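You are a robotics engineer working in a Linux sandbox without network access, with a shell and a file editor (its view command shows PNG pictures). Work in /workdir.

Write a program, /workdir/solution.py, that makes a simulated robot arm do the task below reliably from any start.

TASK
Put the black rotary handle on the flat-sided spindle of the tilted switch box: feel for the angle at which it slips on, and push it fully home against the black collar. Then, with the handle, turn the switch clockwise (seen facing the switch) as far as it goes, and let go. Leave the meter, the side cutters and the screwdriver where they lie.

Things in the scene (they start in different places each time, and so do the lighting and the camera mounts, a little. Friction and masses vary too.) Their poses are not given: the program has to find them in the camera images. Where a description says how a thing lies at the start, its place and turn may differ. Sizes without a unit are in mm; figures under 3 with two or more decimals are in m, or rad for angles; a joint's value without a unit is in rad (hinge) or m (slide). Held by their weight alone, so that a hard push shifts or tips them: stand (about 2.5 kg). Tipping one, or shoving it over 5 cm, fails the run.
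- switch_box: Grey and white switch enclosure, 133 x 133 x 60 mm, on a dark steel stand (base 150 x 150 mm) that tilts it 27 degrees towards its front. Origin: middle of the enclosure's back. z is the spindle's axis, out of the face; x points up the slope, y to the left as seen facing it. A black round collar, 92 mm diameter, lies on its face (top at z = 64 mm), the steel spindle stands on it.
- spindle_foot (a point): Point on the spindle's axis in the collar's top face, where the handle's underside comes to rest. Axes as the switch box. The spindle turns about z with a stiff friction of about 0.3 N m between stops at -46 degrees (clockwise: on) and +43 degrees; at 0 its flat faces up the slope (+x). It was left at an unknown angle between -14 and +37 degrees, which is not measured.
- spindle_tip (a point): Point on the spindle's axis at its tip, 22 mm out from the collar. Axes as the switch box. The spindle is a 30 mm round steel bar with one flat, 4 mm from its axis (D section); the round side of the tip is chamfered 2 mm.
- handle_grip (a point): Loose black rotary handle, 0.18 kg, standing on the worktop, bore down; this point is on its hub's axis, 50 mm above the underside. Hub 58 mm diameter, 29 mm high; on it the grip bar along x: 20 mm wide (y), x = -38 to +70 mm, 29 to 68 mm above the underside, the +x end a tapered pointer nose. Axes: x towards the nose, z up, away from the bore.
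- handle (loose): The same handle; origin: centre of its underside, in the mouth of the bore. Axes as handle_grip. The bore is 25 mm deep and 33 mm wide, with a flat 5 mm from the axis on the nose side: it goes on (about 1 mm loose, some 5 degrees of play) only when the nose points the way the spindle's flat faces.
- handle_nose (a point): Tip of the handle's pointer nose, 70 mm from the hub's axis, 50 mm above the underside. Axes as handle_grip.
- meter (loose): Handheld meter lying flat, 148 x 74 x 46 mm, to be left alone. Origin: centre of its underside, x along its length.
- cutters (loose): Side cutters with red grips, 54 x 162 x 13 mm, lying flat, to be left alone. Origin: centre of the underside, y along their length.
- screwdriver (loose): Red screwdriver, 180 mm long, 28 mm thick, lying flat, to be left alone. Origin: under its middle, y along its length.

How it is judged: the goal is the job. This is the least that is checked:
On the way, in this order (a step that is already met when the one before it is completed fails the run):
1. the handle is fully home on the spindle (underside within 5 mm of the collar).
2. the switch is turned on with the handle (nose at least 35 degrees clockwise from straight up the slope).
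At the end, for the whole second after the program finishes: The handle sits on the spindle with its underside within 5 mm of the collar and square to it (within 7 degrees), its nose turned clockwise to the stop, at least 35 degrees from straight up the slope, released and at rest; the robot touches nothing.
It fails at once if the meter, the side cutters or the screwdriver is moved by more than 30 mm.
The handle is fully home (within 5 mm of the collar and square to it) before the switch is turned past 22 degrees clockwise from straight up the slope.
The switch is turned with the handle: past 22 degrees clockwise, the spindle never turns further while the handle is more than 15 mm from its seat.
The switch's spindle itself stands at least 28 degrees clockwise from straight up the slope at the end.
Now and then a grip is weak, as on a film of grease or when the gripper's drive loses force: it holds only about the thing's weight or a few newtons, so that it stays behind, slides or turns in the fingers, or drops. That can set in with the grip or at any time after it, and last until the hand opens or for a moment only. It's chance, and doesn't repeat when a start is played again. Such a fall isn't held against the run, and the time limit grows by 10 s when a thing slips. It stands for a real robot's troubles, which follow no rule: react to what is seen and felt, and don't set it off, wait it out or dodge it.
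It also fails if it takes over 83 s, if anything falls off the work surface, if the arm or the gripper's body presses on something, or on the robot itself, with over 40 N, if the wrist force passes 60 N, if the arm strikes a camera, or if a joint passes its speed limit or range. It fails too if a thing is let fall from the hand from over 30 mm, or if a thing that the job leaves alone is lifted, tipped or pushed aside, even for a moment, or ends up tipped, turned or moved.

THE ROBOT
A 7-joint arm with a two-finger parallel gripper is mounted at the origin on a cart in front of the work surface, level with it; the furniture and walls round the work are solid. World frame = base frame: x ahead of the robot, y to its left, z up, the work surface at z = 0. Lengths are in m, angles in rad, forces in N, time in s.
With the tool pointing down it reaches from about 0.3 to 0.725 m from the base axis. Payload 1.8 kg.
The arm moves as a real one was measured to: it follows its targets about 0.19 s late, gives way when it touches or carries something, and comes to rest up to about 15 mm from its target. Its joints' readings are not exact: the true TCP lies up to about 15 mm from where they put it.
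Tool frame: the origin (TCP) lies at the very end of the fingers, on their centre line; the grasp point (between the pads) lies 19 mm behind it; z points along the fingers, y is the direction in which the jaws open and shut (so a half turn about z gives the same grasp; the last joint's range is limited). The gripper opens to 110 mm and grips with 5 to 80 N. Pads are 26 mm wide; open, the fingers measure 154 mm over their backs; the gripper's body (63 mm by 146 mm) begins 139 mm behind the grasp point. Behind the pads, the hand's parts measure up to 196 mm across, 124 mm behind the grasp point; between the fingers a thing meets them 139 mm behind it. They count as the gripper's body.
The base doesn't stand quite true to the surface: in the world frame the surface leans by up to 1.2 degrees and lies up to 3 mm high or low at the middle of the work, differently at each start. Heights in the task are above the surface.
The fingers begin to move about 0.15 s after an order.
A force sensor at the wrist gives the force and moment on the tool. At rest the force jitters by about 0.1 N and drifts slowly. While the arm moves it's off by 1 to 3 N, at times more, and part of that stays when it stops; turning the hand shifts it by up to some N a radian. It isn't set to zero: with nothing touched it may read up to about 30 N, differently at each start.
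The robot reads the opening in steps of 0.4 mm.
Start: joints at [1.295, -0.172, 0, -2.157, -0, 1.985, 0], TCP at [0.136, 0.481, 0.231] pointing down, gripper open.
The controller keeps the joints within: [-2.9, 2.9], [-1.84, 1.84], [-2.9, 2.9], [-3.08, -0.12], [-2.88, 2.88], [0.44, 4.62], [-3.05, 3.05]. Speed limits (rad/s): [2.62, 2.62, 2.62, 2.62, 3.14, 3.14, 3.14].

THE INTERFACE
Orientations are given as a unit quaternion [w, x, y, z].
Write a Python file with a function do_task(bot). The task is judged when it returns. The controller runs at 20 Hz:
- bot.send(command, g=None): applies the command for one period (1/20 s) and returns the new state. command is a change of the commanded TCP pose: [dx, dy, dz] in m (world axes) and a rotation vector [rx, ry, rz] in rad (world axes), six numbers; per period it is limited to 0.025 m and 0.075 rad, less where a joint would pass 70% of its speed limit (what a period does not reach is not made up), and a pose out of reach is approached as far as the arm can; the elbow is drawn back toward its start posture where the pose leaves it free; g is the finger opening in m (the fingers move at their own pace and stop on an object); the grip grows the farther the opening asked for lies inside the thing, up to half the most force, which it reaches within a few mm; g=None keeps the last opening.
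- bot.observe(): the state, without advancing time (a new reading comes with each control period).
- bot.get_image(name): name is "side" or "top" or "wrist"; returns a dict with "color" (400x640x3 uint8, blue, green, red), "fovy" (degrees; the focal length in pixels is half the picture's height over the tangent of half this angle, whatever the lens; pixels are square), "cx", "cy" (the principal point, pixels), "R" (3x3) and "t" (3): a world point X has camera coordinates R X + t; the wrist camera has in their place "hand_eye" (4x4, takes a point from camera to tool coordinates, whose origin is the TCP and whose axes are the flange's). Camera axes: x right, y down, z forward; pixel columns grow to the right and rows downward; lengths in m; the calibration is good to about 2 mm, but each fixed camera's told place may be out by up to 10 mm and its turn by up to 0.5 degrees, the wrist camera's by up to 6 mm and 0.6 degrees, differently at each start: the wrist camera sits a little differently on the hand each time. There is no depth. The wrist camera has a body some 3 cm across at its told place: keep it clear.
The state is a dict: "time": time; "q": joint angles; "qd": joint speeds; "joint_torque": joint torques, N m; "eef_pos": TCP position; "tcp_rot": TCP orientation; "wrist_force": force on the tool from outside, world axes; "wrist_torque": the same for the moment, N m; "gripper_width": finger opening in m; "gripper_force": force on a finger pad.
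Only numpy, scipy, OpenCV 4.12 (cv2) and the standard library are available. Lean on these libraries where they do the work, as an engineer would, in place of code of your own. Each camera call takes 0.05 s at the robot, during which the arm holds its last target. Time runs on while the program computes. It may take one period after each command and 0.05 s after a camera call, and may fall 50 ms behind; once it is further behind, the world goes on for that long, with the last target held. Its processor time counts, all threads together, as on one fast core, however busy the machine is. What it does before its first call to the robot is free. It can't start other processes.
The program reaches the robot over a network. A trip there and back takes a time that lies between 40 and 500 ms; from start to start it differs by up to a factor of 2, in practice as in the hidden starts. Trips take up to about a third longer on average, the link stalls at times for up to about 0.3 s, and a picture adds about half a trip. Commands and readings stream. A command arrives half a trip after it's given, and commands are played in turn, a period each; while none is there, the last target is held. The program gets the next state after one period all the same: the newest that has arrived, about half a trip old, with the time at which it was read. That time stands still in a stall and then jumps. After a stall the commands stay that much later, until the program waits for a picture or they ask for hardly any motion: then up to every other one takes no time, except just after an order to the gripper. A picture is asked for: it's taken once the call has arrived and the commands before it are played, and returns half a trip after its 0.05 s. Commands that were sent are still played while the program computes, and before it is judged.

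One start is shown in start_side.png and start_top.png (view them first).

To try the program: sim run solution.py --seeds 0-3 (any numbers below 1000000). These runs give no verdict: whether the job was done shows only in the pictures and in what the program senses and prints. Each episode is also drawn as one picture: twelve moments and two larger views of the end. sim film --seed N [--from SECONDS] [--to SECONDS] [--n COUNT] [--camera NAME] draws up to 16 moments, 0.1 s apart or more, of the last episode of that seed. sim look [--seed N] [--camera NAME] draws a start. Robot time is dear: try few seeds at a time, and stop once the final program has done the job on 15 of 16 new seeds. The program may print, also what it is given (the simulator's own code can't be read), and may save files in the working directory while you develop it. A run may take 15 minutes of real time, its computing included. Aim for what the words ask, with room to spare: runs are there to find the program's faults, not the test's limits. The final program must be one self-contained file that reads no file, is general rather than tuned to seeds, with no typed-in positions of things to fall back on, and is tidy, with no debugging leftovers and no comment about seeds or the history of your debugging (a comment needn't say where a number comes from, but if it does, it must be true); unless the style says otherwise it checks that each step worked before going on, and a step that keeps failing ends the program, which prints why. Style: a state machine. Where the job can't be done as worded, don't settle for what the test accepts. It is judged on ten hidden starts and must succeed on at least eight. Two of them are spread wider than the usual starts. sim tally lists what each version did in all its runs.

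View /workdir/start_side.png

View /workdir/start_top.png

```bash
cd /workdir; ls -la; sim --help; sim run --help; sim look --help; sim film --help; nproc; python3 -V
```

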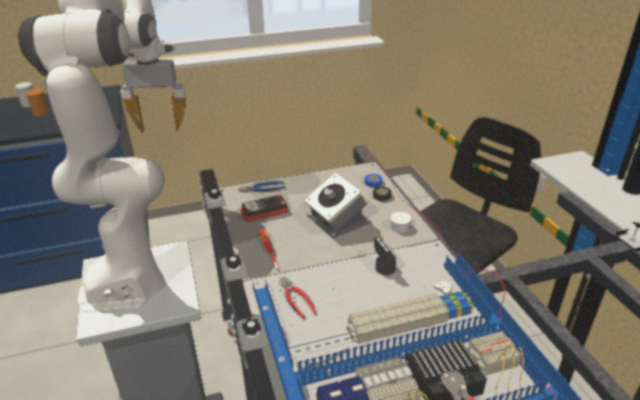

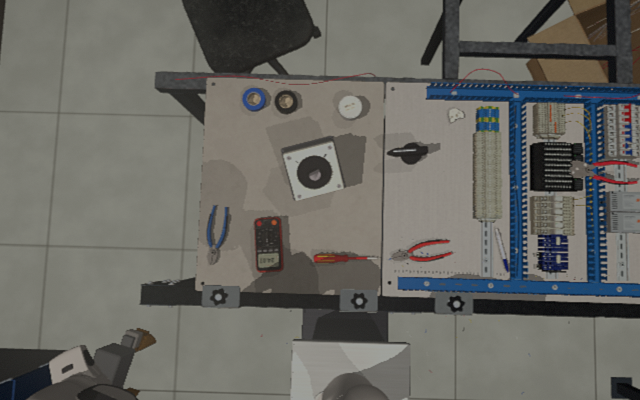

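```text
total 704
drwxr-xr-x  3 agent agent   4096 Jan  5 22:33 .
drwxr-xr-x 23 root  root    4096 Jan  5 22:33 ..
drwxr-xr-x  2 agent agent   4096 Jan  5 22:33 pics
-rw-r--r--  1 agent agent 386394 Jan  1  1970 start_side.png
-rw-r--r--  1 agent agent 318631 Jan  1  1970 start_top.png
usage: sim [-h] {run,look,film,tally} ...

positional arguments:
  {run,look,film,tally}

options:
  -h, --help            show this help message and exit
usage: sim run [-h] [--seeds SEEDS] [--film] program

positional arguments:
  program

options:
  -h, --help     show this help message and exit
  --seeds SEEDS
  --film
usage: sim look [-h] [--seed SEED] [--camera CAMERA]

options:
  -h, --help       show this help message and exit
  --seed SEED
  --camera CAMERA
usage: sim film [-h] [--seed SEED] [--from START] [--to STOP] [--n N]
                [--camera CAMERA]

options:
  -h, --help       show this help message and exit
  --seed SEED
  --from START
  --to STOP
  --n N
  --camera CAMERA
4
Python 3.13.15
```

```bash
cd /workdir; for s in 1 2 3; do sim look --seed $s --camera top; done; sim look --seed 1 --camera wrist; sim look --seed 1; ls pics; sim tally; python3 -c "import cv2,scipy,numpy;print(cv2.__version__,scipy.__version__,numpy.__version__)"; python3 -c "import matplotlib"
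```

```text
picture: /workdir/pics/look_1.png
picture: /workdir/pics/look_2.png
picture: /workdir/pics/look_3.png
picture: /workdir/pics/look_4.png
picture: /workdir/pics/look_5.png
look_1.png
look_2.png
look_3.png
look_4.png
look_5.png
no runs yet
4.12.0 1.16.1 2.3.5
Traceback (most recent call last):
  File "<string>", line 1, in <module>
    import matplotlib
ModuleNotFoundError: No module named 'matplotlib'
```

View /workdir/pics/look_1.png

View /workdir/pics/look_2.png

View /workdir/pics/look_3.png

View /workdir/pics/look_4.png

View /workdir/pics/look_5.png

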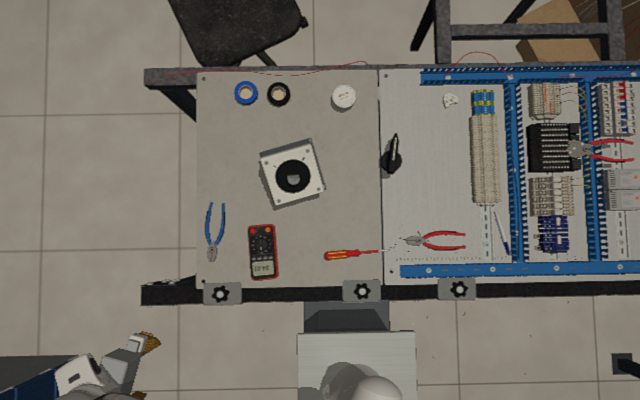

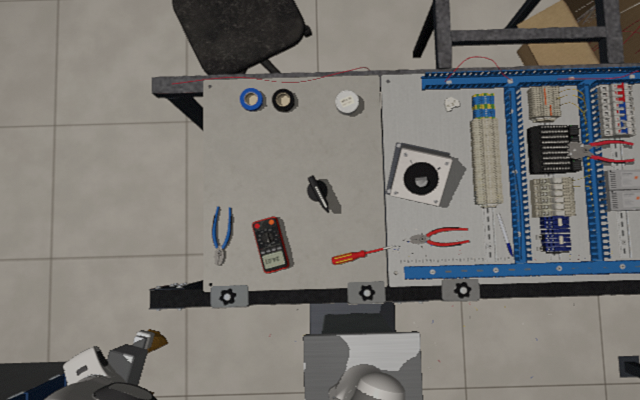

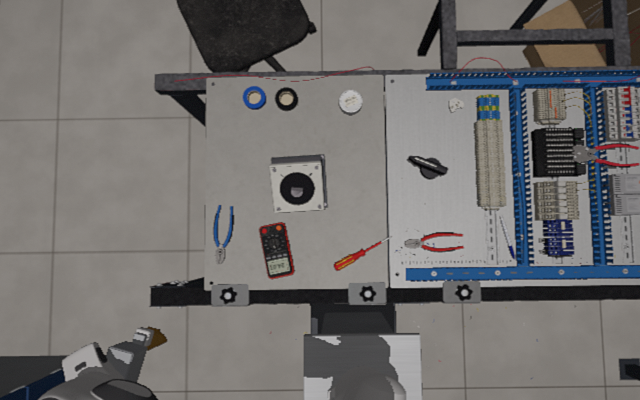

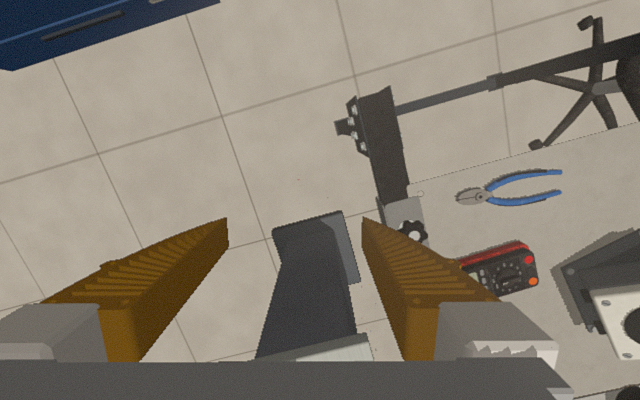

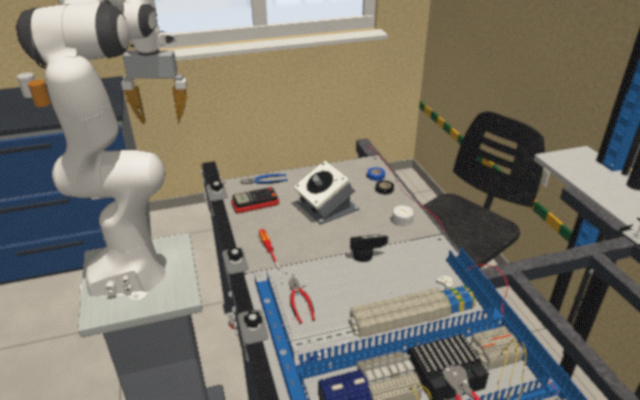

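```bash
cd /workdir; for s in 4 5 6 7 8 9 10 11 12 13 14 15; do sim look --seed $s --camera top >/dev/null; done
python3 -c "
import cv2,numpy as np
ims=[cv2.imread(f'pics/look_{i}.png')[50:320,180:540] for i in range(6,18)]
cv2.imwrite('m.png',np.vstack([np.hstack(ims[i:i+4]) for i in (0,4,8)]))"
mkdir -p data
cat > p0.py <<'E'
import numpy as np, pickle
def do_task(bot):
    np.set_printoptions(precision=4,suppress=True)
    print(bot.observe())
    for n in ('top','side','wrist'):
        im=bot.get_image(n); print(n,{k:v for k,v in im.items() if k!='color'}, bot.observe()['time'])
E
sim run p0.py --seeds 1
```

View /workdir/m.png

```text
seed 1: ran (1.73 s)
  peaks (forces smoothed over 0.04 s; joint_speed as a share of its limit): {'wrist_N': 0.05, 'joint_speed': 0.0}
  printed:
    {'time': 0.0, 'q': array([ 1.2949, -0.1725, -0.    , -2.1559, -0.    ,  1.9854, -0.    ]), 'qd': array([-0.0018, -0.    ,  0.0021,  0.0016,  0.0012,  0.0008,  0.0009]), 'joint_torque': array([ -0.4608, -26.5418,  -0.6454,  24.9485,   0.7652,   2.5873,
             0.0299]), 'eef_pos': array([0.1364, 0.4817, 0.232 ]), 'tcp_rot': array([-0.0006,  0.7976,  0.6032,  0.0008]), 'wrist_force': array([ 0.9491, -6.016 , -2.7334]), 'wrist_torque': array([-0.0663,  0.0081, -0.0632]), 'gripper_force': 0.0, 'gripper_width': 0.1104}
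    top {'fovy': 42.63922303860359, 'cx': 332.00307516580506, 'cy': 193.3251387763255, 'R': array([[-0.0191, -0.9998,  0.0038],
           [-0.9977,  0.0188, -0.0654],
           [ 0.0653, -0.0051, -0.9978]]), 't': array([0.0793, 0.5166, 1.3697])} 0.1083
    side {'fovy': 41.221651448284426, 'cx': 318.0813819225157, 'cy': 207.05466548187607, 'R': array([[ 0.956 , -0.2923, -0.0262],
           [-0.1888, -0.5442, -0.8174],
           [ 0.2247,  0.7864, -0.5755]]), 't': array([-0.4939,  0.1884,  1.4565])} 0.25
    wrist {'fovy': 70.75571032483602, 'cx': 318.8120850192676, 'cy': 198.7132500099528, 'hand_eye': array([[ 0.0007, -0.9718, -0.2359,  0.0777],
           [ 1.    ,  0.0007,  0.0003,  0.016 ],
           [-0.0001, -0.2359,  0.9718, -0.2219],
           [ 0.    ,  0.    ,  0.    ,  1.    ]])} 0.4
1 run
```

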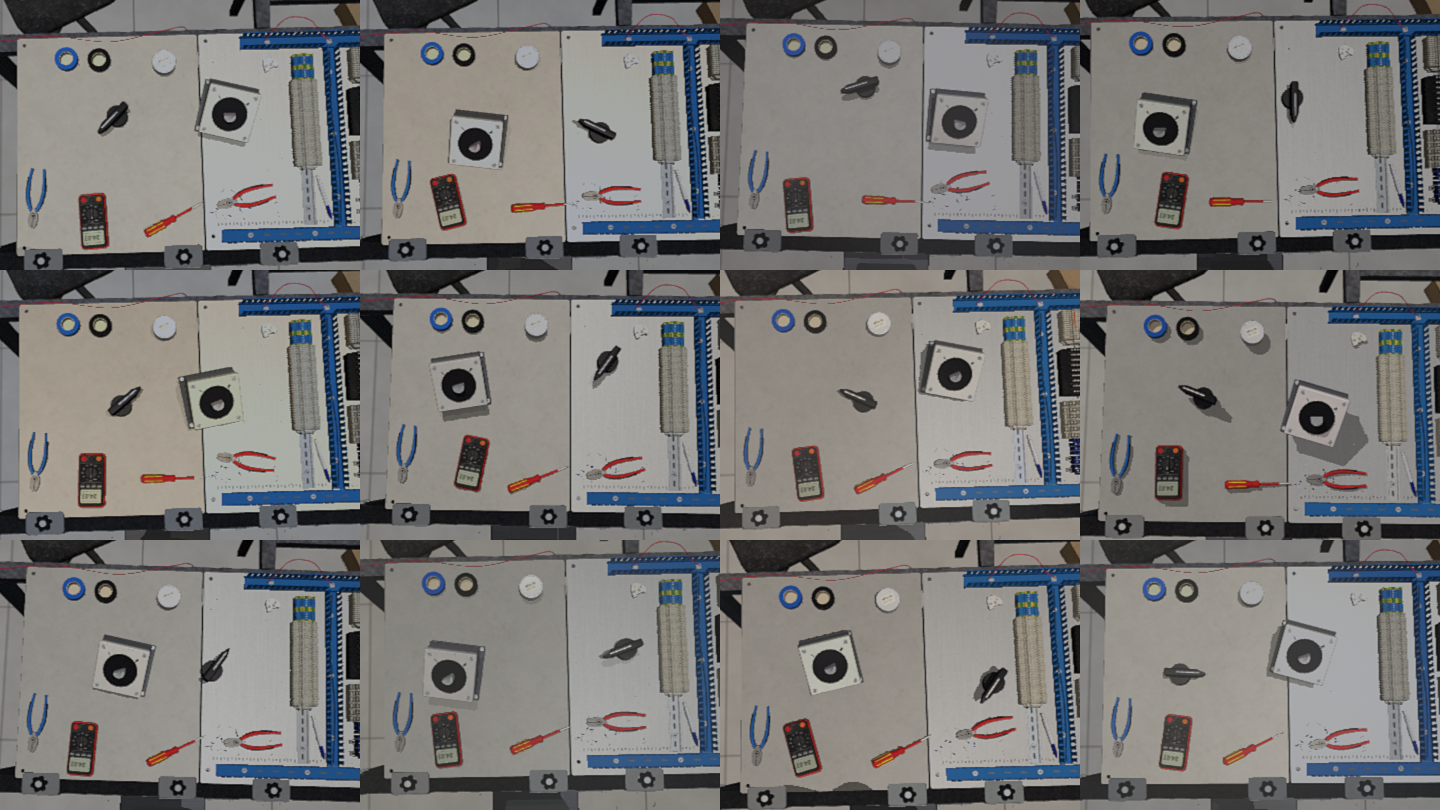

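```bash
cd /workdir; cat > p1.py <<'E'
import numpy as np, pickle, cv2
from scipy.spatial.transform import Rotation as Rot
def ray(im,u,v):
    f=200/np.tan(np.radians(im['fovy'])/2); d=im['R'].T@np.array([(u-im['cx'])/f,(v-im['cy'])/f,1]); return -im['R'].T@im['t'],d/np.linalg.norm(d)
def tri(a,b):
    s=np.linalg.lstsq(np.c_[a[1],-b[1]],b[0]-a[0],rcond=None)[0]; return a[0]+s[0]*a[1]
def do_task(bot):
    np.set_printoptions(precision=4,suppress=True)
    log=[];ims=[]
    top=bot.get_image('top');side=bot.get_image('side')
    box=tri(ray(top,293,176),ray(side,320,182)); h=tri(ray(top,391,161),ray(side,362,251)); print(box,h)
    s=bot.observe(); rot=lambda s:Rot.from_quat(s['tcp_rot'],scalar_first=True)
    C=[s['eef_pos'].copy(),rot(s)]
    def step(p,R,g=None):
        s=bot.send(np.r_[p-C[0],(R*C[1].inv()).as_rotvec()],g);C[:]=p,R;log.append((p,R.as_quat(),s));return s
    def move(p,R,v=.25):
        p0,R0=C; rv=(R*R0.inv()).as_rotvec(); n=int(max(np.linalg.norm(p-p0)/v,np.linalg.norm(rv)/.85,.3)*20)+1
        for i in range(1,n+1):
            a=i/n;a=a*a*(3-2*a);step(p0+(p-p0)*a,Rot.from_rotvec(rv*a)*R0)
    def wait(n,g=None):
        for i in range(n): s=step(*C,g)
        return s
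    def snap(name):
        s=wait(20); im=bot.get_image('wrist'); ims.append((name,im,bot.observe())); print(name,s['time'],(s['eef_pos']-C[0])*1e3,np.degrees((rot(s)*C[1].inv()).as_rotvec()),s['wrist_force'],s['gripper_width'])
    down=lambda yaw:Rot.from_euler('z',yaw)*Rot.from_euler('x',np.pi)
    B=Rot.from_euler('z',np.radians(17))*Rot.from_euler('y',np.radians(-27)); T=B*Rot.from_euler('x',np.pi)
    move(box+B.apply([-.04,0,.12]),T);snap('b0')
    move(box+B.apply([-.04,0,.06]),T);snap('b1')
    move(box+B.apply([0,0,.06]),T);snap('b2')
    move(box+B.apply([0,0.05,.06]),T);snap('b3')
    move(box+B.apply([0,0,.06]),T*Rot.from_euler('z',.6));snap('b4')
    move(box+B.apply([0,0,.06]),T*Rot.from_euler('z',-.6));snap('b5')
    move(box+B.apply([0,0,.1]),T)
    y=np.radians(-10)
    move(np.r_[h[:2],.22],down(y));snap('h0')
    move(np.r_[h[:2],.10],down(y));snap('h1')
    move(np.r_[h[:2]-[.05,0],.10],down(y));snap('h2')
    for k in range(4):
        move(C[0]+[.002,0,0],down(y));snap('s')
    for k in range(4):
        move(C[0]+[-.002,0.002,0],down(y));snap('s')
    wait(20,0.02);snap('c')
    wait(20,0.0);snap('c0')
    pickle.dump((top,side,log,ims),open('data/p1.pkl','wb'))
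E
sim run p1.py --seeds 1
python3 -c "
import cv2,numpy as np,pickle
t,s,l,ims=pickle.load(open('data/p1.pkl','rb'))
I=[i[1]['color'] for i in ims]
cv2.imwrite('m.png',np.vstack([np.hstack([I[0],I[2]]),np.hstack([I[4],I[7]]),np.hstack([I[8],I[-2]])]))
cv2.imwrite('m2.png',cv2.resize(I[1][:330,140:480],None,fx=3.5,fy=3.5,interpolation=cv2.INTER_CUBIC))"
```

View /workdir/m.png

View /workdir/m2.png

```text
seed 1: ran (36.46 s)
  peaks (forces smoothed over 0.04 s; joint_speed as a share of its limit): {'wrist_N': 2.96, 'joint_speed': 0.48}
  printed:
    [0.5605 0.1698 0.0817] [ 0.6054 -0.0948 -0.0025]
    b0 3.2083 [-0.4284 -2.5408  0.8861] [-0.7617  0.3588  0.4839] [-4.3614 -6.8436 -4.4846] 0.1104
    b1 4.7333 [-1.439  -0.8555 -1.6922] [-0.2439  0.4633 -0.2436] [-4.6891 -6.9452 -4.3576] 0.1104
    b2 6.2667 [2.3771 0.5388 1.6945] [ 0.2932 -0.9863 -0.2089] [-4.7814 -6.8665 -4.2541] 0.1104
    b3 7.7667 [1.0768 1.6856 1.6806] [ 0.7744 -0.7988  0.406 ] [-4.5665 -6.9263 -4.2437] 0.1104
    b4 9.6833 [ 4.5175 -1.1559  1.9086] [-0.5504 -1.0489  1.0281] [-6.469  -5.2038 -4.9928] 0.1104
    b5 12.2917 [3.1202 1.7638 0.7399] [ 0.4954 -0.6548 -0.5288] [-2.1346 -7.2002 -3.1041] 0.1104
    h0 15.3083 [ 4.6456 -4.3369 -2.699 ] [-0.8417 -0.9662  0.9358] [-5.0804 -5.4946 -2.8373] 0.1104
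    h1 16.9667 [ 0.3065 -3.6691 -3.1545] [-0.6103  0.6741  0.9739] [-5.0011 -5.5536 -2.4625] 0.1104
    h2 18.5333 [ 3.7111  0.0608 -1.4114] [0.2921 0.8516 0.1873] [-4.9469 -5.5592 -2.4977] 0.1104
    s 20.0583 [ 2.1689  1.1575 -1.4375] [0.4835 0.7775 0.2213] [-5.0625 -5.5967 -2.6059] 0.1104
    s 21.5583 [ 0.5602  1.9139 -1.3989] [0.5927 0.7169 0.2558] [-4.9523 -5.7565 -2.6063] 0.1104
    s 23.0667 [-1.0913  2.4789 -1.3557] [0.6543 0.6656 0.2885] [-4.9112 -5.5245 -2.5576] 0.1104
    s 24.5833 [-2.7684  2.9099 -1.2998] [0.6873 0.6186 0.3215] [-4.8489 -5.5756 -2.6617] 0.1104
    s 26.0917 [-0.5128  2.4732 -1.297 ] [0.7188 0.6142 0.4675] [-4.918  -5.5124 -2.5509] 0.1104
    s 27.6083 [ 1.7324  2.0226 -1.3027] [0.7443 0.6116 0.564 ] [-4.8394 -5.5879 -2.6637] 0.1104
    s 29.1167 [ 3.9637  1.5367 -1.3134] [0.7674 0.6105 0.5502] [-4.8121 -5.6084 -2.6895] 0.1104
    s 30.6417 [ 4.8542  1.1513 -2.3999] [0.8125 0.7513 0.533 ] [-4.9471 -5.6272 -2.6588] 0.1104
    c 32.7917 [ 4.8524  1.1606 -2.4053] [0.8135 0.7519 0.5327] [-5.0171 -5.5545 -2.6838] 0.019872
    c0 34.95 [ 4.8419  1.158  -2.4137] [0.813  0.7532 0.5333] [-4.9448 -5.6863 -2.6268] 0.000368
seed 1 drawn, picture: /workdir/pics/film_2_1.png
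1 run
```

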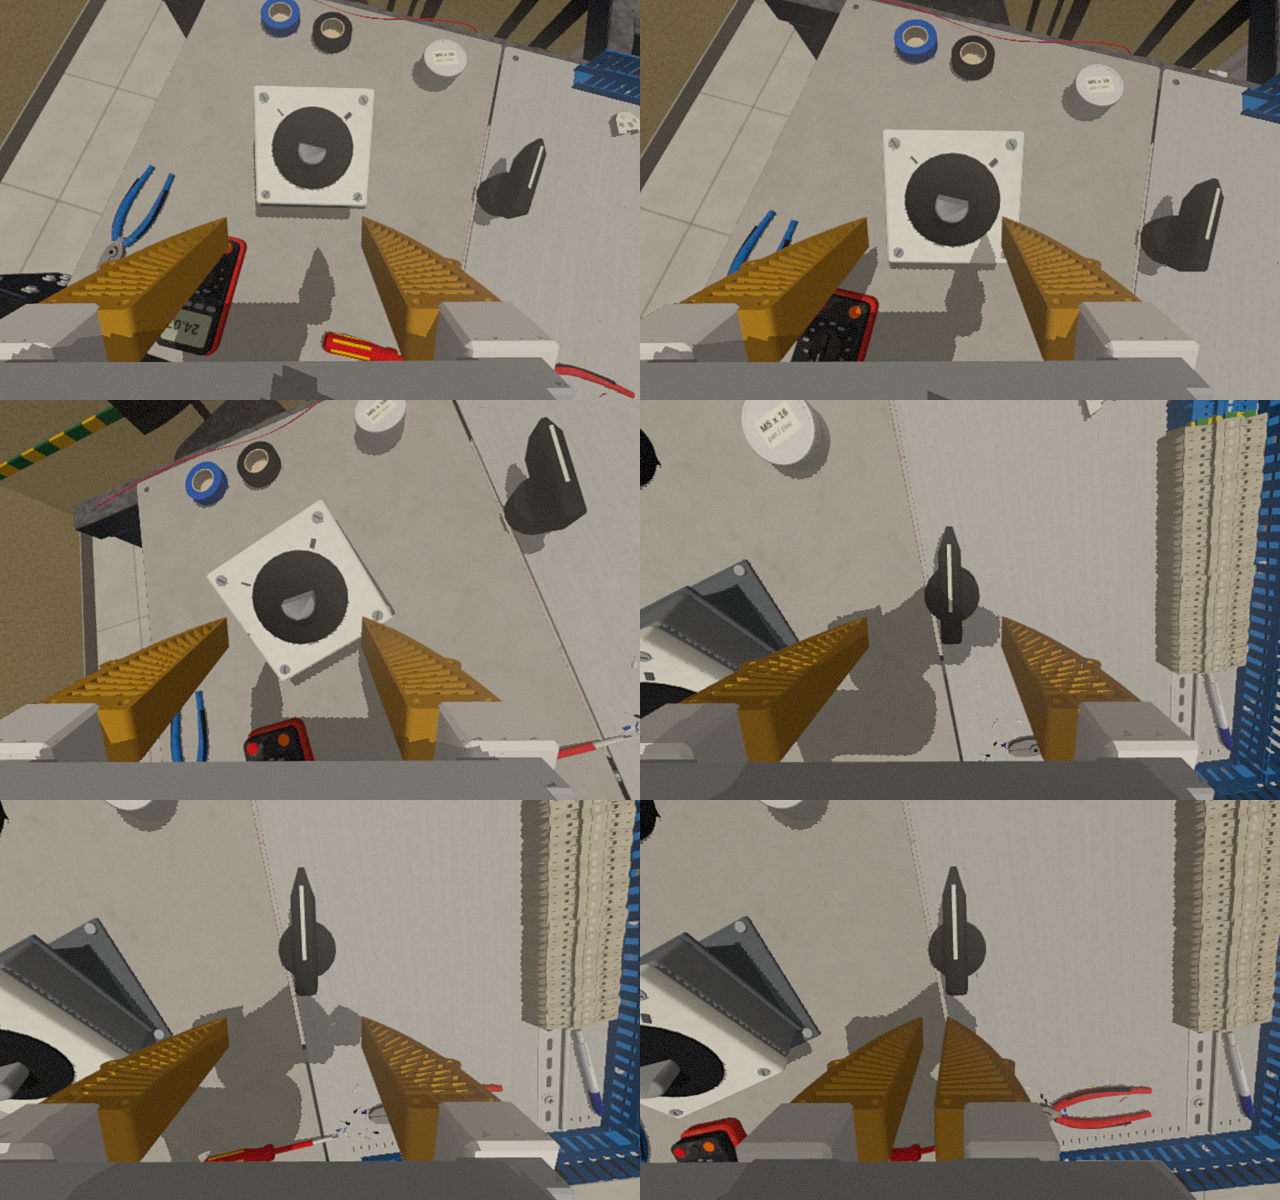

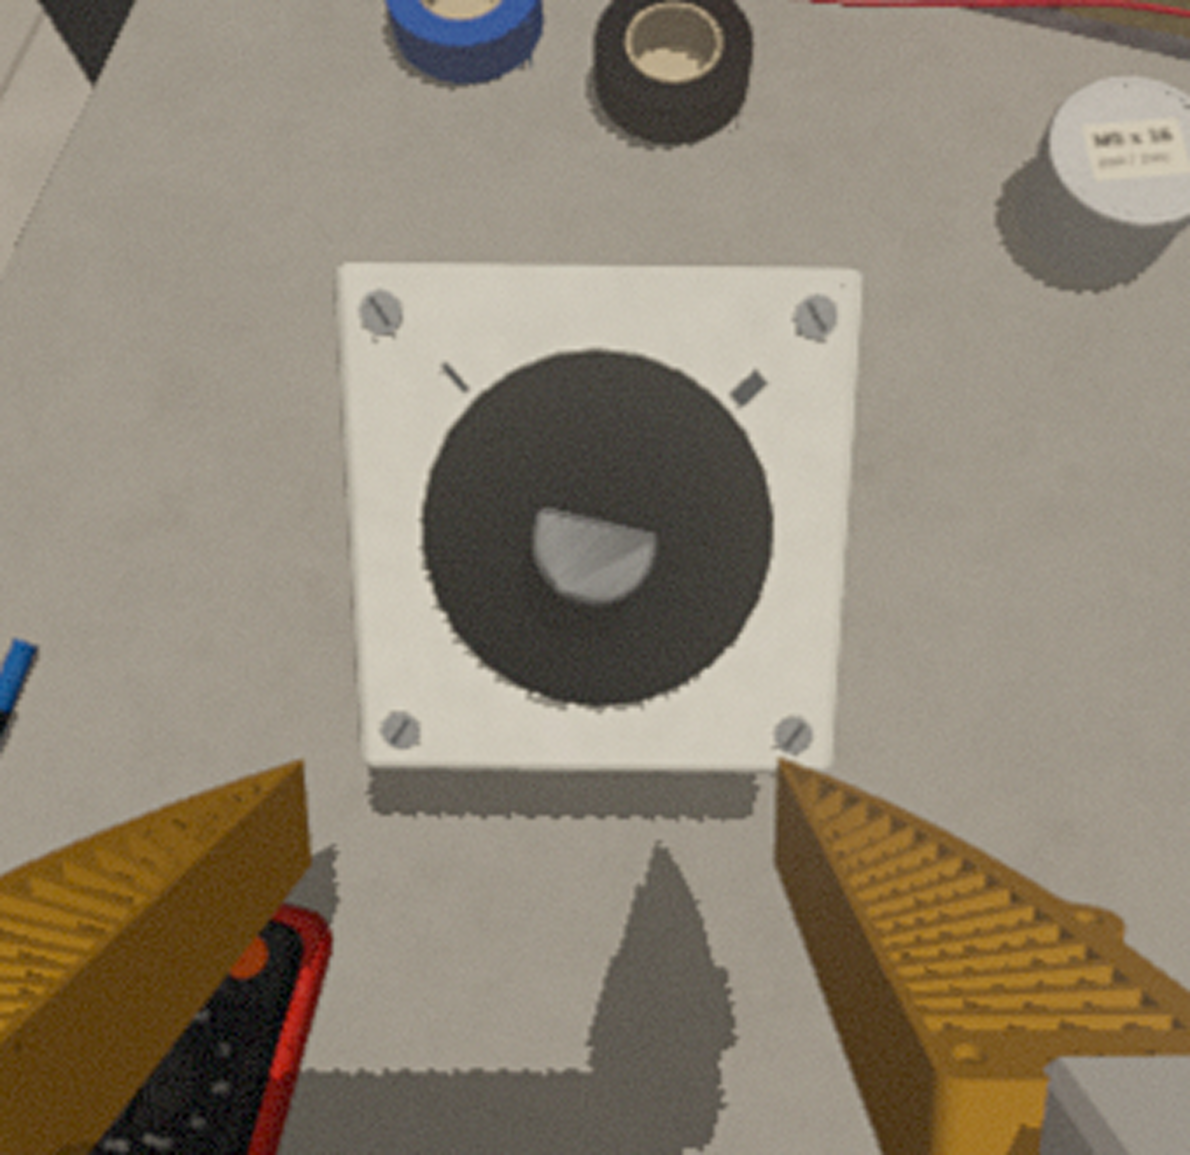

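```bash
cd /workdir; cat > kin.py <<'E'
import numpy as np
from scipy.spatial.transform import Rotation as Rot
DH=[(0,.333,0),(0,0,-np.pi/2),(0,.316,np.pi/2),(.0825,0,np.pi/2),(-.0825,.384,-np.pi/2),(0,0,np.pi/2),(.088,0,np.pi/2)]
def fk(q):
    T=np.eye(4);F=[]
    for (a,d,al),t in zip(DH,q):
        c,s,ca,sa=np.cos(t),np.sin(t),np.cos(al),np.sin(al)
        T=T@np.array([[c,-s,0,a],[s*ca,c*ca,-sa,-d*sa],[s*sa,c*sa,ca,d*ca],[0,0,0,1]]);F.append(T)
    return F
def jac(q,p):
    return np.array([np.r_[np.cross(T[:3,2],p-T[:3,3]),T[:3,2]] for T in fk(q)]).T
def pose(s):
    T=np.eye(4);T[:3,:3]=Rot.from_quat(s['tcp_rot'],scalar_first=True).as_matrix();T[:3,3]=s['eef_pos'];return T
E
python3 -c "
from kin import *
import pickle,cv2
np.set_printoptions(precision=2,suppress=True,linewidth=200)
t,s,l,ims=pickle.load(open('data/p1.pkl','rb'))
for i in (0,7): print(np.linalg.inv(fk(ims[i][2]['q'])[-1])@pose(ims[i][2])*1000)
for k,(p,q,s) in enumerate(l):
    e=np.r_[p-s['eef_pos'],(Rot.from_quat(q)*Rot.from_quat(s['tcp_rot'],scalar_first=True).inv()).as_rotvec()]
    J=jac(s['q'],s['eef_pos'])
    if 30<k<112 and k%2==0 or k%14==0: print(k,round(s['time'],2),e[:3]*1e3,np.linalg.pinv(J)@e*1e3,s['qd']*1e3)
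I=[i[1]['color'] for i in ims]
z=lambda i,x,y:cv2.resize(cv2.convertScaleAbs(I[i][y:y+150,x:x+110],alpha=1.7),None,fx=4.5,fy=4.5,interpolation=cv2.INTER_CUBIC)
cv2.imwrite('m.png',np.hstack([z(4,490,0),z(7,255,110),z(8,250,55)]))
"
```

View /workdir/m.png

```text
[[1000.    -0.    -0.     0. ]
 [   0.  1000.    -0.    -0. ]
 [  -0.     0.  1000.   348.3]
 [   0.     0.     0.  1000. ]]
[[1000.    -0.    -0.    -0. ]
 [   0.  1000.    -0.    -0. ]
 [   0.     0.  1000.   348.3]
 [   0.     0.     0.  1000. ]]
0 0.32 [ 0.66 -0.66 -0.11] [-0.75 -2.14 -0.55 -2.77 -0.6   1.48  0.86] [ 0.49  0.65  0.52 -0.35 -0.47 -0.37  0.71]
14 1.01 [ 52.41 -68.68  -9.  ] [ -83.76 -221.1   -43.34 -269.3   -76.51  149.18   91.38] [-325.76 -476.17 -172.53 -618.93 -222.25  376.64  194.17]
28 1.71 [ 52.18 -62.79 -10.89] [-154.16  -61.54  -55.53 -122.5   -88.16  169.57   68.51] [-649.72 -144.08 -214.67 -383.08 -240.58  616.53   89.82]
32 1.91 [ 43.69 -49.88  -9.89] [-126.46   10.74  -47.02  -62.16  -62.2   156.71   54.35] [-573.18   16.6  -199.44 -230.62 -163.49  606.72   66.2 ]
34 2.02 [ 35.92 -38.87  -9.92] [-99.28  39.2  -35.33 -34.65 -44.98 137.41  47.9 ] [-495.49   96.48 -170.64 -145.44 -107.15  552.33   46.92]
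36 2.11 [ 28.96 -29.68  -9.68] [-76.58  50.86 -24.59 -18.95 -32.46 117.63  43.28] [-411.26  166.48 -134.23  -74.73  -57.84  489.59   34.82]
38 2.21 [ 18.5  -17.64  -8.1 ] [-49.43  44.91  -9.54 -10.05 -20.46  84.96  36.98] [-311.23  208.12  -87.24  -16.1    -7.93  390.66   22.84]
40 2.32 [ 8.16 -6.36 -5.41] [-26.16  26.86   4.13  -7.91 -11.7   50.43  30.25] [-212.2   189.22  -29.02    0.56    0.15  274.66   19.45]
42 2.41 [ 3.42 -0.7  -2.69] [-14.71  13.25   9.5   -7.56  -6.98  31.92  25.78] [-112.75  131.02    1.73   -1.47   -4.07  145.05   13.04]
44 2.52 [ 1.59  1.81 -0.2 ] [-9.85  3.78 11.61 -7.55 -4.91 22.57 23.31] [-22.12  53.84  -0.46  -0.77  -2.16  47.34   6.91]
46 2.62 [1.28 2.08 0.67] [-9.13  0.72 11.74 -7.54 -4.47 19.97 22.5 ] [-11.2   11.6   13.99   0.99  -1.04  13.36   1.78]
48 2.71 [1.16 2.01 0.55] [-8.27  0.57 10.35 -7.59 -3.17 19.6  21.57] [-29.5    0.61  39.41  -1.09  -1.44   5.15  -1.01]
50 2.8 [0.97 2.06 0.24] [-6.62  0.75  8.15 -7.7  -1.01 19.48 20.06] [-41.29   0.24  51.72  -0.47  -0.16   3.08  -1.53]
52 2.91 [ 0.71  2.36 -0.11] [-4.11  1.    5.39 -7.84  1.91 19.56 18.03] [-45.29  -1.74  49.29  -0.21   0.82   0.83   0.54]
54 3.01 [ 0.53  2.63 -0.38] [-2.08  1.26  3.23 -8.    3.7  19.85 15.71] [-44.65  -0.54  50.67   0.24  30.09  -0.47  -1.84]
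56 3.11 [ 0.45  2.66 -0.65] [-0.8   1.56  1.54 -8.24  4.15 20.27 12.85] [-41.4   -2.35  54.5   -2.29  42.14   0.44   1.16]
58 3.21 [ 0.43  2.54 -0.89] [ 0.09  1.83 -0.02 -8.45  4.04 20.71  9.8 ] [-38.43   0.07  54.28  -0.4   46.05   2.24  -0.05]
60 3.49 [  5.54   3.73 -11.72] [ 2.53 46.13 -7.83 -6.4   1.44 63.38  4.42] [-16.07   3.55  22.77   1.51  15.24   3.24   2.21]
62 3.59 [ 15.88   6.88 -33.46] [  3.69 137.11 -16.4   -0.93  -2.92 148.71   8.01] [-14.81  35.73  12.44   0.29  13.97  70.7    1.73]
64 3.69 [ 21.23   7.95 -50.08] [  5.06 202.05 -21.11   6.41  -4.66 197.32   9.44] [-26.56 265.56  -0.14 -18.44  29.16 428.24  -0.94]
66 3.79 [ 15.86   4.76 -44.69] [  6.55 176.97 -17.17  15.22  -0.26 149.54   4.44] [-22.47 588.17   0.97   2.18  62.4  673.32  -0.07]
68 3.9 [ 10.36   1.32 -26.3 ] [  7.27 110.86 -12.07  22.18   3.91  75.37  -2.94] [ -2.39 677.26   1.2    9.17  93.92 593.55 -21.49]
70 3.98 [  8.9    0.6  -10.94] [ 6.4  60.48 -8.88 21.89  4.52 35.37 -6.07] [ -3.09 537.     5.04  56.47  84.51 328.34 -31.64]
72 4.09 [7.6  1.17 1.73] [ 4.95 16.77 -6.44 14.35  3.7  12.89 -7.61] [-30.14 267.    42.59  83.19  73.44  95.85 -38.22]
74 4.19 [5.68 1.47 5.15] [ 4.41  0.14 -5.86  6.38  3.19  9.09 -8.16] [-44.62  78.72  56.89  68.84  64.65  -2.71 -42.76]
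76 4.3 [3.45 1.21 3.87] [ 4.46 -2.38 -5.9   1.15  3.16  9.49 -8.21] [-48.92   1.13  59.    35.12  58.22  -3.04 -43.07]
78 4.4 [2.04 1.   2.47] [ 4.73 -2.13 -6.01 -1.51  3.36  9.85 -8.22] [-48.4    1.16  59.6   15.67  59.09  -1.4  -43.26]
80 4.49 [1.61 0.95 2.02] [ 4.85 -1.96 -6.07 -2.36  3.48 10.14 -8.19] [-43.91  -0.42  57.11   0.29  57.66  -0.34 -42.88]
82 4.59 [1.53 0.92 1.87] [ 4.91 -1.79 -6.13 -2.61  3.54 10.43 -8.21] [-44.78   0.11  54.35   0.41  54.2   -1.56 -38.62]
84 4.69 [1.47 0.88 1.75] [ 4.91 -1.62 -6.19 -2.8   3.56 10.71 -8.24] [-42.99   0.47  56.28   1.54  55.12  -0.03 -39.68]
86 4.96 [3.17 1.4  2.44] [  7.86   1.72  -8.02   3.19   6.59   7.84 -10.24] [-28.55   1.45  34.91  -1.53  30.99   0.22 -25.18]
88 5.06 [14.66  4.97  8.54] [ 25.19  19.95 -18.66  43.08  24.31 -13.51 -22.43] [-12.17   1.33  14.98   0.41  16.97  -0.33 -12.49]
90 5.15 [28.04  9.   15.4 ] [ 43.95  42.06 -29.76  90.31  43.24 -39.24 -35.5 ] [  1.22   3.2   10.27  35.48  81.12  -1.25 -62.44]
92 5.26 [28.6   9.75 13.89] [ 46.16  50.89 -28.81 101.4   45.3  -51.2  -35.54] [  -0.36   68.16   12.03  210.73  172.82    2.32 -142.6 ]
94 5.36 [16.47  7.97  5.26] [ 35.51  41.43 -18.65  72.72  35.23 -45.84 -26.16] [   4.4   134.13   11.21  350.43  179.71 -115.44 -155.55]
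96 5.47 [ 3.94  6.18 -2.55] [ 25.63  26.21 -10.41  36.76  26.4  -32.71 -18.47] [  0.48 142.9   22.56 279.7  108.37 -93.16 -82.98]
98 5.56 [-2.15  4.46 -5.3 ] [ 20.77  14.76  -7.9   17.84  22.25 -27.65 -16.07] [  1.36 108.63  33.84 134.7   67.18 -22.89 -37.63]
100 5.67 [-4.05  2.63 -4.56] [ 17.08   5.81  -7.59   9.83  19.38 -27.13 -15.78] [  1.69  60.57  36.87  28.31  48.71  -1.31 -16.08]
102 5.75 [-3.42  1.57 -2.92] [ 14.78   2.16  -7.81   9.07  17.55 -27.03 -15.83] [ -1.6   34.37  29.39  -0.9   41.6   -1.17 -15.68]
104 5.86 [-2.6   0.37 -1.66] [ 12.12  -0.07  -7.93   9.07  15.12 -26.94 -15.49] [ -0.34  11.34  24.98  -0.61  39.8    2.5  -19.92]
106 5.95 [-2.3  -0.43 -1.47] [ 10.42  -0.44  -7.92   9.02  13.44 -26.86 -15.  ] [-18.38   0.9   37.64  -0.66  38.24   0.18 -20.83]
108 6.06 [-2.24 -0.77 -1.55] [  9.64  -0.32  -7.87   8.96  12.6  -26.78 -14.72] [-35.99   0.27  43.54  -0.34  33.29   1.73 -24.06]
110 6.17 [-2.29 -0.7  -1.62] [  9.56  -0.2   -7.68   8.89  12.42 -26.67 -14.43] [-40.78   0.92  41.29  -1.11  31.5   -0.52 -24.27]
112 6.27 [-2.38 -0.54 -1.69] [  9.68  -0.08  -7.51   8.83  12.42 -26.59 -14.25] [-41.79   1.11  43.46   1.15  30.8   -1.96 -23.41]
126 7.12 [ 1.56 -7.98 -1.93] [-24.78   3.44  13.    12.97 -28.11 -28.98  28.46] [-38.96   7.52  40.28   2.63 -10.41  -1.32  31.18]
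140 7.99 [-0.93 -2.17 -1.68] [-14.29   2.56  14.36  12.22 -17.23 -28.39  27.9 ] [-9.04  1.81  6.   -0.97 -1.27 -0.78 -1.18]
154 8.68 [  0.01 -13.21  -1.88] [-19.35  -4.7    1.04   0.14  64.15 -19.38 122.2 ] [-133.16    0.56  -19.73   -0.3   308.57   -0.72  551.36]
168 9.38 [-4.52  1.16 -1.91] [  3.89  -4.2    1.24   1.01  13.72 -20.05  14.34] [-0.89 -1.01 -0.58  0.55  0.45 -0.08  5.31]
182 10.25 [-4.49  1.09 -1.9 ] [  43.22   -4.25  -43.02    0.54   -9.7   -19.18 -171.37] [  25.39    1.48  -22.52    0.58    1.5     1.88 -369.65]
196 10.94 [-4.02  0.27 -1.37] [  62.1    -6.11  -66.4     1.59  -36.24  -20.74 -285.83] [  173.13    -0.52  -193.23    -0.16  -135.34     0.22 -1081.66]
210 11.64 [-3.53 -0.24 -0.6 ] [  5.55  -6.31  -3.85   2.05  -2.97 -21.5  -22.16] [  1.12   0.39   0.87   0.06  -1.67   1.05 -75.46]
224 12.51 [-3.53 -1.36 -0.41] [  5.29  -7.72  -4.99   1.43   7.97 -22.61  -9.17] [-30.35   1.56  29.31  -0.78   0.29  -1.25  -6.29]
238 13.21 [-15.6   -2.97  16.07] [-36.03 -82.02  43.7  -25.07  32.05 -66.49 178.59] [-199.74 -249.4   228.78    0.87  168.11 -239.52  867.7 ]
252 13.92 [ 38.19 -82.45  14.43] [ -75.25  178.57  -86.88  308.97   14.4  -298.28   -1.85] [ -343.94   359.71  -304.49   972.41    -0.62 -1156.25     2.2 ]
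266 14.61 [-0.5   8.88  1.17] [  1.61  21.22   3.39  38.17  19.11 -44.62  18.84] [-16.53 228.51   5.22 235.99   4.65 -81.12  37.68]
280 15.31 [-4.65  4.34  2.7 ] [ -0.76   1.86   0.38  14.3   12.43 -31.74  11.36] [-53.19  -1.13  55.23  -0.97  -0.96  -0.5    3.31]
294 16.16 [ -2.     4.52 -25.18] [ -3.54  20.4    3.19 -39.26  22.27  59.68   4.22] [ -48.07  393.21   56.45 -299.42    2.56  559.54    2.11]
308 16.87 [-0.29  3.94  3.1 ] [ -1.19 -15.06   1.74 -15.62  14.58  10.18   8.56] [-28.95  -0.8   31.89   0.79  -1.37   1.72   2.53]
322 17.79 [-13.     3.36   5.14] [  2.03 -60.54  -0.3  -75.68  -1.47  35.29   3.96] [ -34.3  -276.74   11.26 -340.86    0.81   58.47    1.28]
336 18.49 [-3.71 -0.05  1.41] [  1.33 -24.88  -0.98 -34.21  -4.37  24.93   6.02] [-18.9    0.79  19.5    0.39   0.17   2.28  -0.18]
350 19.35 [-2.11 -0.84  1.4 ] [  1.64 -19.61  -1.31 -26.77  -6.31  22.02   7.99] [-14.17  -0.14  14.85  -2.19   2.1    1.12  -0.27]
364 20.06 [-2.17 -1.16  1.44] [  1.99 -19.68  -1.51 -26.77  -8.03  21.98   9.17] [-9.6   0.01 11.47  1.15 -1.02  1.28  0.48]
378 20.91 [-0.53 -1.76  1.39] [  2.17 -14.35  -1.75 -19.33  -9.17  19.15  10.61] [-8.9  -0.52  8.51  0.61 -0.83  0.57  0.13]
392 21.77 [-0.46 -1.95  1.4 ] [  2.45 -14.09  -1.86 -18.92 -10.38  19.02  11.45] [-4.48  0.01  3.42 -0.65 -1.22  0.23 -0.24]
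406 22.47 [ 1.1  -2.41  1.35] [  2.5   -9.04  -2.03 -11.88 -10.89  16.33  12.39] [-4.54  1.42  5.97 -1.23 -1.83 -0.45 -1.4 ]
420 23.33 [ 1.49 -2.5   1.36] [  2.75  -8.01  -2.03 -10.4  -11.6   15.91  13.  ] [-2.24 -0.77 -0.1   0.74 -1.06 -0.12 -1.36]
434 24.04 [ 2.77 -2.89  1.3 ] [  2.73  -3.69  -2.2   -4.42 -11.91  13.53  13.69] [-3.43  0.27  4.13  0.49 -0.08 -1.28 -0.83]
448 24.89 [ 1.98 -2.13  1.3 ] [  3.56  -6.18  -1.76  -7.87 -12.44  14.52  15.18] [-0.65  0.44  1.2   0.69  1.25 -0.32  0.69]
462 25.59 [ 0.52 -2.46  1.31] [  3.38  -9.99  -2.38 -13.15 -12.92  16.    17.26] [ 0.18 -0.89 -1.82 -1.2  -2.19 -0.39  1.89]
476 26.47 [-0.7  -1.29  1.31] [  4.44 -13.78  -1.71 -18.43 -13.11  17.52  19.11] [-1.09 -0.    1.48  0.34 -0.49  2.01  0.07]
490 27.16 [-1.73 -2.01  1.3 ] [  3.84 -16.25  -2.46 -21.87 -13.51  18.48  19.63] [-1.56  0.31 -0.43 -1.08 -0.43  1.09  0.28]
504 28.02 [-3.34 -0.41  1.3 ] [  5.26 -21.26  -1.52 -28.85 -13.73  20.47  22.03] [ 0.28 -0.58  1.33  1.35  1.38  0.83  0.64]
518 28.72 [-3.97 -1.52  1.3 ] [  4.19 -22.49  -2.35 -30.54 -14.08  20.92  20.17] [-1.06  0.9   0.58  0.62 -1.05 -0.22 -0.12]
532 29.57 [-5.85  0.32  1.32] [  5.82 -28.39  -1.26 -38.71 -14.34  23.27  22.87] [-0.19 -1.01  3.04 -0.47  1.17  0.24  2.91]
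546 30.28 [-4.85 -1.16  2.41] [  4.62 -28.72  -2.16 -36.62 -14.58  23.36  20.82] [ 1.35  0.76  0.88  0.09 -0.89  0.67  0.25]
560 31.14 [-4.85 -1.16  2.41] [  4.62 -28.71  -2.16 -36.61 -14.59  23.35  20.82] [ 2.73 -0.2  -0.74 -0.36 -1.31 -1.12  1.49]
574 31.84 [-4.85 -1.16  2.4 ] [  4.62 -28.71  -2.16 -36.62 -14.59  23.36  20.81] [-0.01  1.58  0.74  0.73  0.51  0.46 -0.68]
588 32.55 [-4.86 -1.16  2.4 ] [  4.61 -28.7   -2.16 -36.62 -14.58  23.35  20.82] [-1.4   0.68  0.62  2.1   1.53  0.53  0.41]
602 33.4 [-4.86 -1.15  2.4 ] [  4.63 -28.71  -2.15 -36.63 -14.59  23.34  20.82] [-0.72 -0.37  0.48  0.03  1.64  1.82  0.  ]
616 34.1 [-4.85 -1.16  2.41] [  4.62 -28.73  -2.16 -36.64 -14.59  23.36  20.82] [ 0.58 -0.58 -0.1   0.87 -0.57  0.5   1.14]
630 34.8 [-4.84 -1.14  2.41] [  4.63 -28.72  -2.15 -36.62 -14.59  23.36  20.82] [ 1.2   1.51  1.3  -0.37 -0.38  0.75 -0.09]
```

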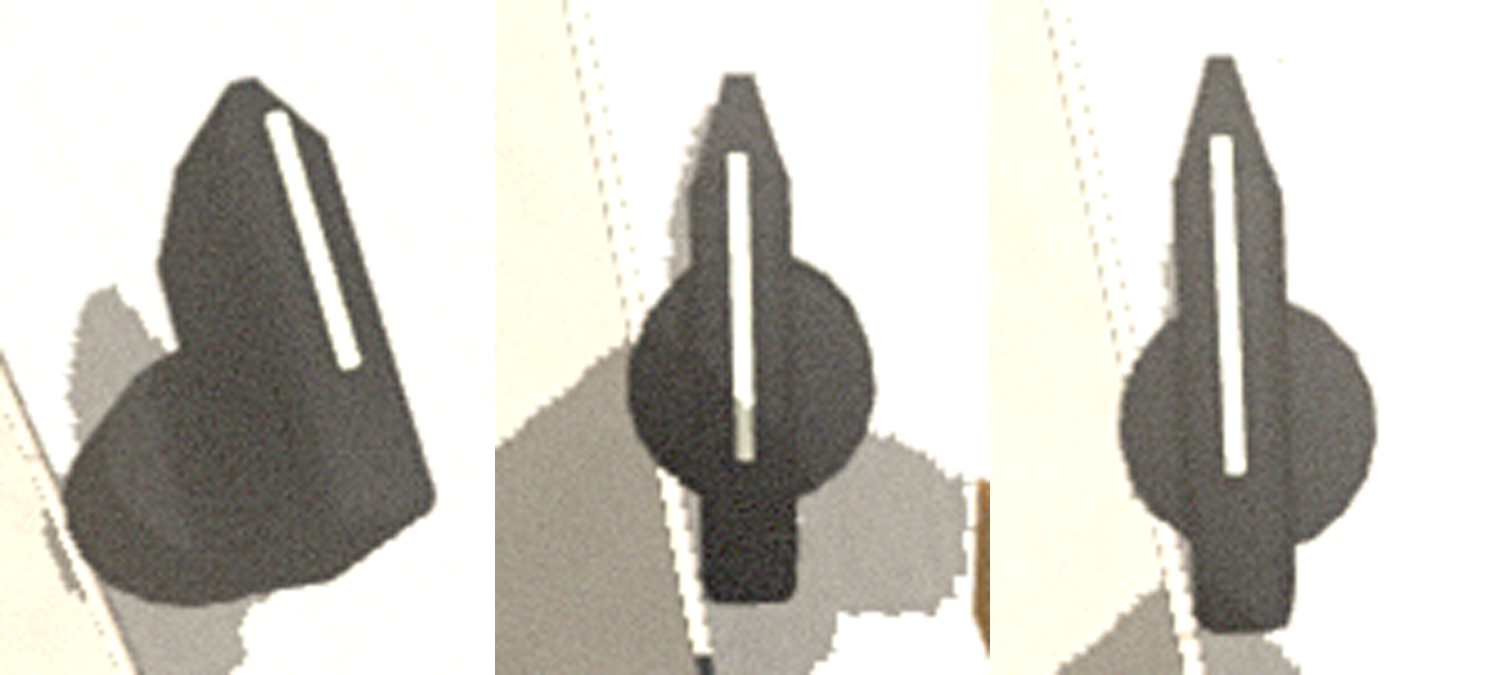

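```bash
cd /workdir; python3 -c "
from kin import *
import pickle,cv2
np.set_printoptions(precision=2,suppress=True,linewidth=200)
t,s,l,ims=pickle.load(open('data/p1.pkl','rb'))
for Kx in ([750]*3+[15]*3,[400]*3+[15]*3):
  print(Kx)
  for k in (58,84,112,138,168,212,280,308,336,434,518,532,560):
    p,q,s=l[k]
    e=np.r_[p-s['eef_pos'],(Rot.from_quat(q)*Rot.from_quat(s['tcp_rot'],scalar_first=True).inv()).as_rotvec()]
    J=jac(s['q'],s['eef_pos']);dq=np.linalg.pinv(J)@e
    Jf=jac(s['q'],(pose(s)@[0,0,-.2413,1])[:3])
    K=Jf.T@np.diag(Kx)@Jf+np.diag([40,30,50,25,35,25,10])
    print(k,K@dq)
  for sg in ([1,1,1,1,1,1,1],[1,-1,1,1,1,1,1],[1,1,1,1,-1,-1,1]): print(J@np.linalg.solve(K,np.array(sg)*[.8,1,.8,1,.6,.5,.4])*1e3)
_,im,s=ims[7];T=pose(s)@im['hand_eye'];f=200/np.tan(np.radians(im['fovy'])/2)
np.set_printoptions(precision=4)
for u,v,z in ((312,194,.014),(309,144,.068),(310.5,212,.068)):
    d=T[:3,:3]@[(u-im['cx'])/f,(v-im['cy'])/f,1];print(T[:3,3]+d*(z-T[2,3])/d[2])
"
```

```text
[750, 750, 750, 15, 15, 15]
58 [ 0.13  0.39  0.01 -0.94  0.3   0.47  0.28]
84 [ 0.13 -0.43 -0.36  0.24  0.11  0.47 -0.13]
112 [ 0.35  0.17 -0.41  0.39  0.42 -0.84 -0.19]
138 [-0.26  0.28  1.09  0.66 -0.77 -0.87  0.28]
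168 [ 0.33  0.17  0.2  -0.47  0.77 -0.78  0.49]
212 [ 0.72 -0.27  0.42 -0.03 -0.42 -0.67 -0.48]
280 [ 0.08 -1.02  0.12  1.    0.72 -0.94  0.36]
308 [-0.03 -2.09  0.12  0.15  0.84  0.34  0.34]
336 [-0.04 -1.64 -0.16 -1.75 -0.15  0.35  0.11]
434 [ 0.01 -0.88 -0.24  0.56 -0.48  0.63  0.22]
518 [ 0.29 -1.49 -0.03 -1.59 -0.52  0.26  0.35]
532 [ 1.01 -1.68  0.67 -2.26 -0.5   0.14  0.37]
560 [ 0.45 -2.19  0.12 -1.68 -0.54  0.3   0.35]
[  6.62   2.96  -1.47   5.83  -6.09 -16.97]
[  3.78   3.42   1.91   5.3   -9.91 -16.99]
[  0.32  -1.07  -0.7  -10.18  17.09  -9.63]
[400, 400, 400, 15, 15, 15]
58 [ 0.01  0.15 -0.08 -0.53  0.32  0.57  0.28]
84 [ 0.19 -0.31 -0.31  0.16  0.1   0.44 -0.13]
112 [ 0.4   0.21 -0.37  0.18  0.41 -0.88 -0.19]
138 [-0.45  0.31  0.9   0.37 -0.75 -0.94  0.28]
168 [ 0.12  0.13 -0.01 -0.34  0.8  -0.75  0.49]
212 [ 0.59 -0.13  0.3  -0.08 -0.4  -0.7  -0.48]
280 [-0.09 -0.4  -0.02  0.56  0.71 -1.01  0.36]
308 [-0.16 -1.4   0.02 -0.04  0.83  0.37  0.34]
336 [-0.02 -1.33 -0.13 -1.22 -0.15  0.59  0.11]
434 [ 0.01 -0.61 -0.23  0.33 -0.48  0.58  0.22]
518 [ 0.17 -1.2  -0.15 -1.12 -0.53  0.47  0.35]
532 [ 0.58 -1.38  0.25 -1.57 -0.52  0.44  0.37]
560 [ 0.26 -1.68 -0.06 -1.22 -0.55  0.54  0.35]
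[  9.17   4.29  -2.16   5.89  -7.99 -15.92]
[  5.17   4.96   3.29   5.32 -12.42 -15.94]
[  2.7    0.11  -0.91 -10.2   14.92  -8.7 ]
[ 0.6125 -0.1086  0.014 ]
[ 0.6696 -0.116   0.068 ]
[ 0.6083 -0.1072  0.068 ]
```

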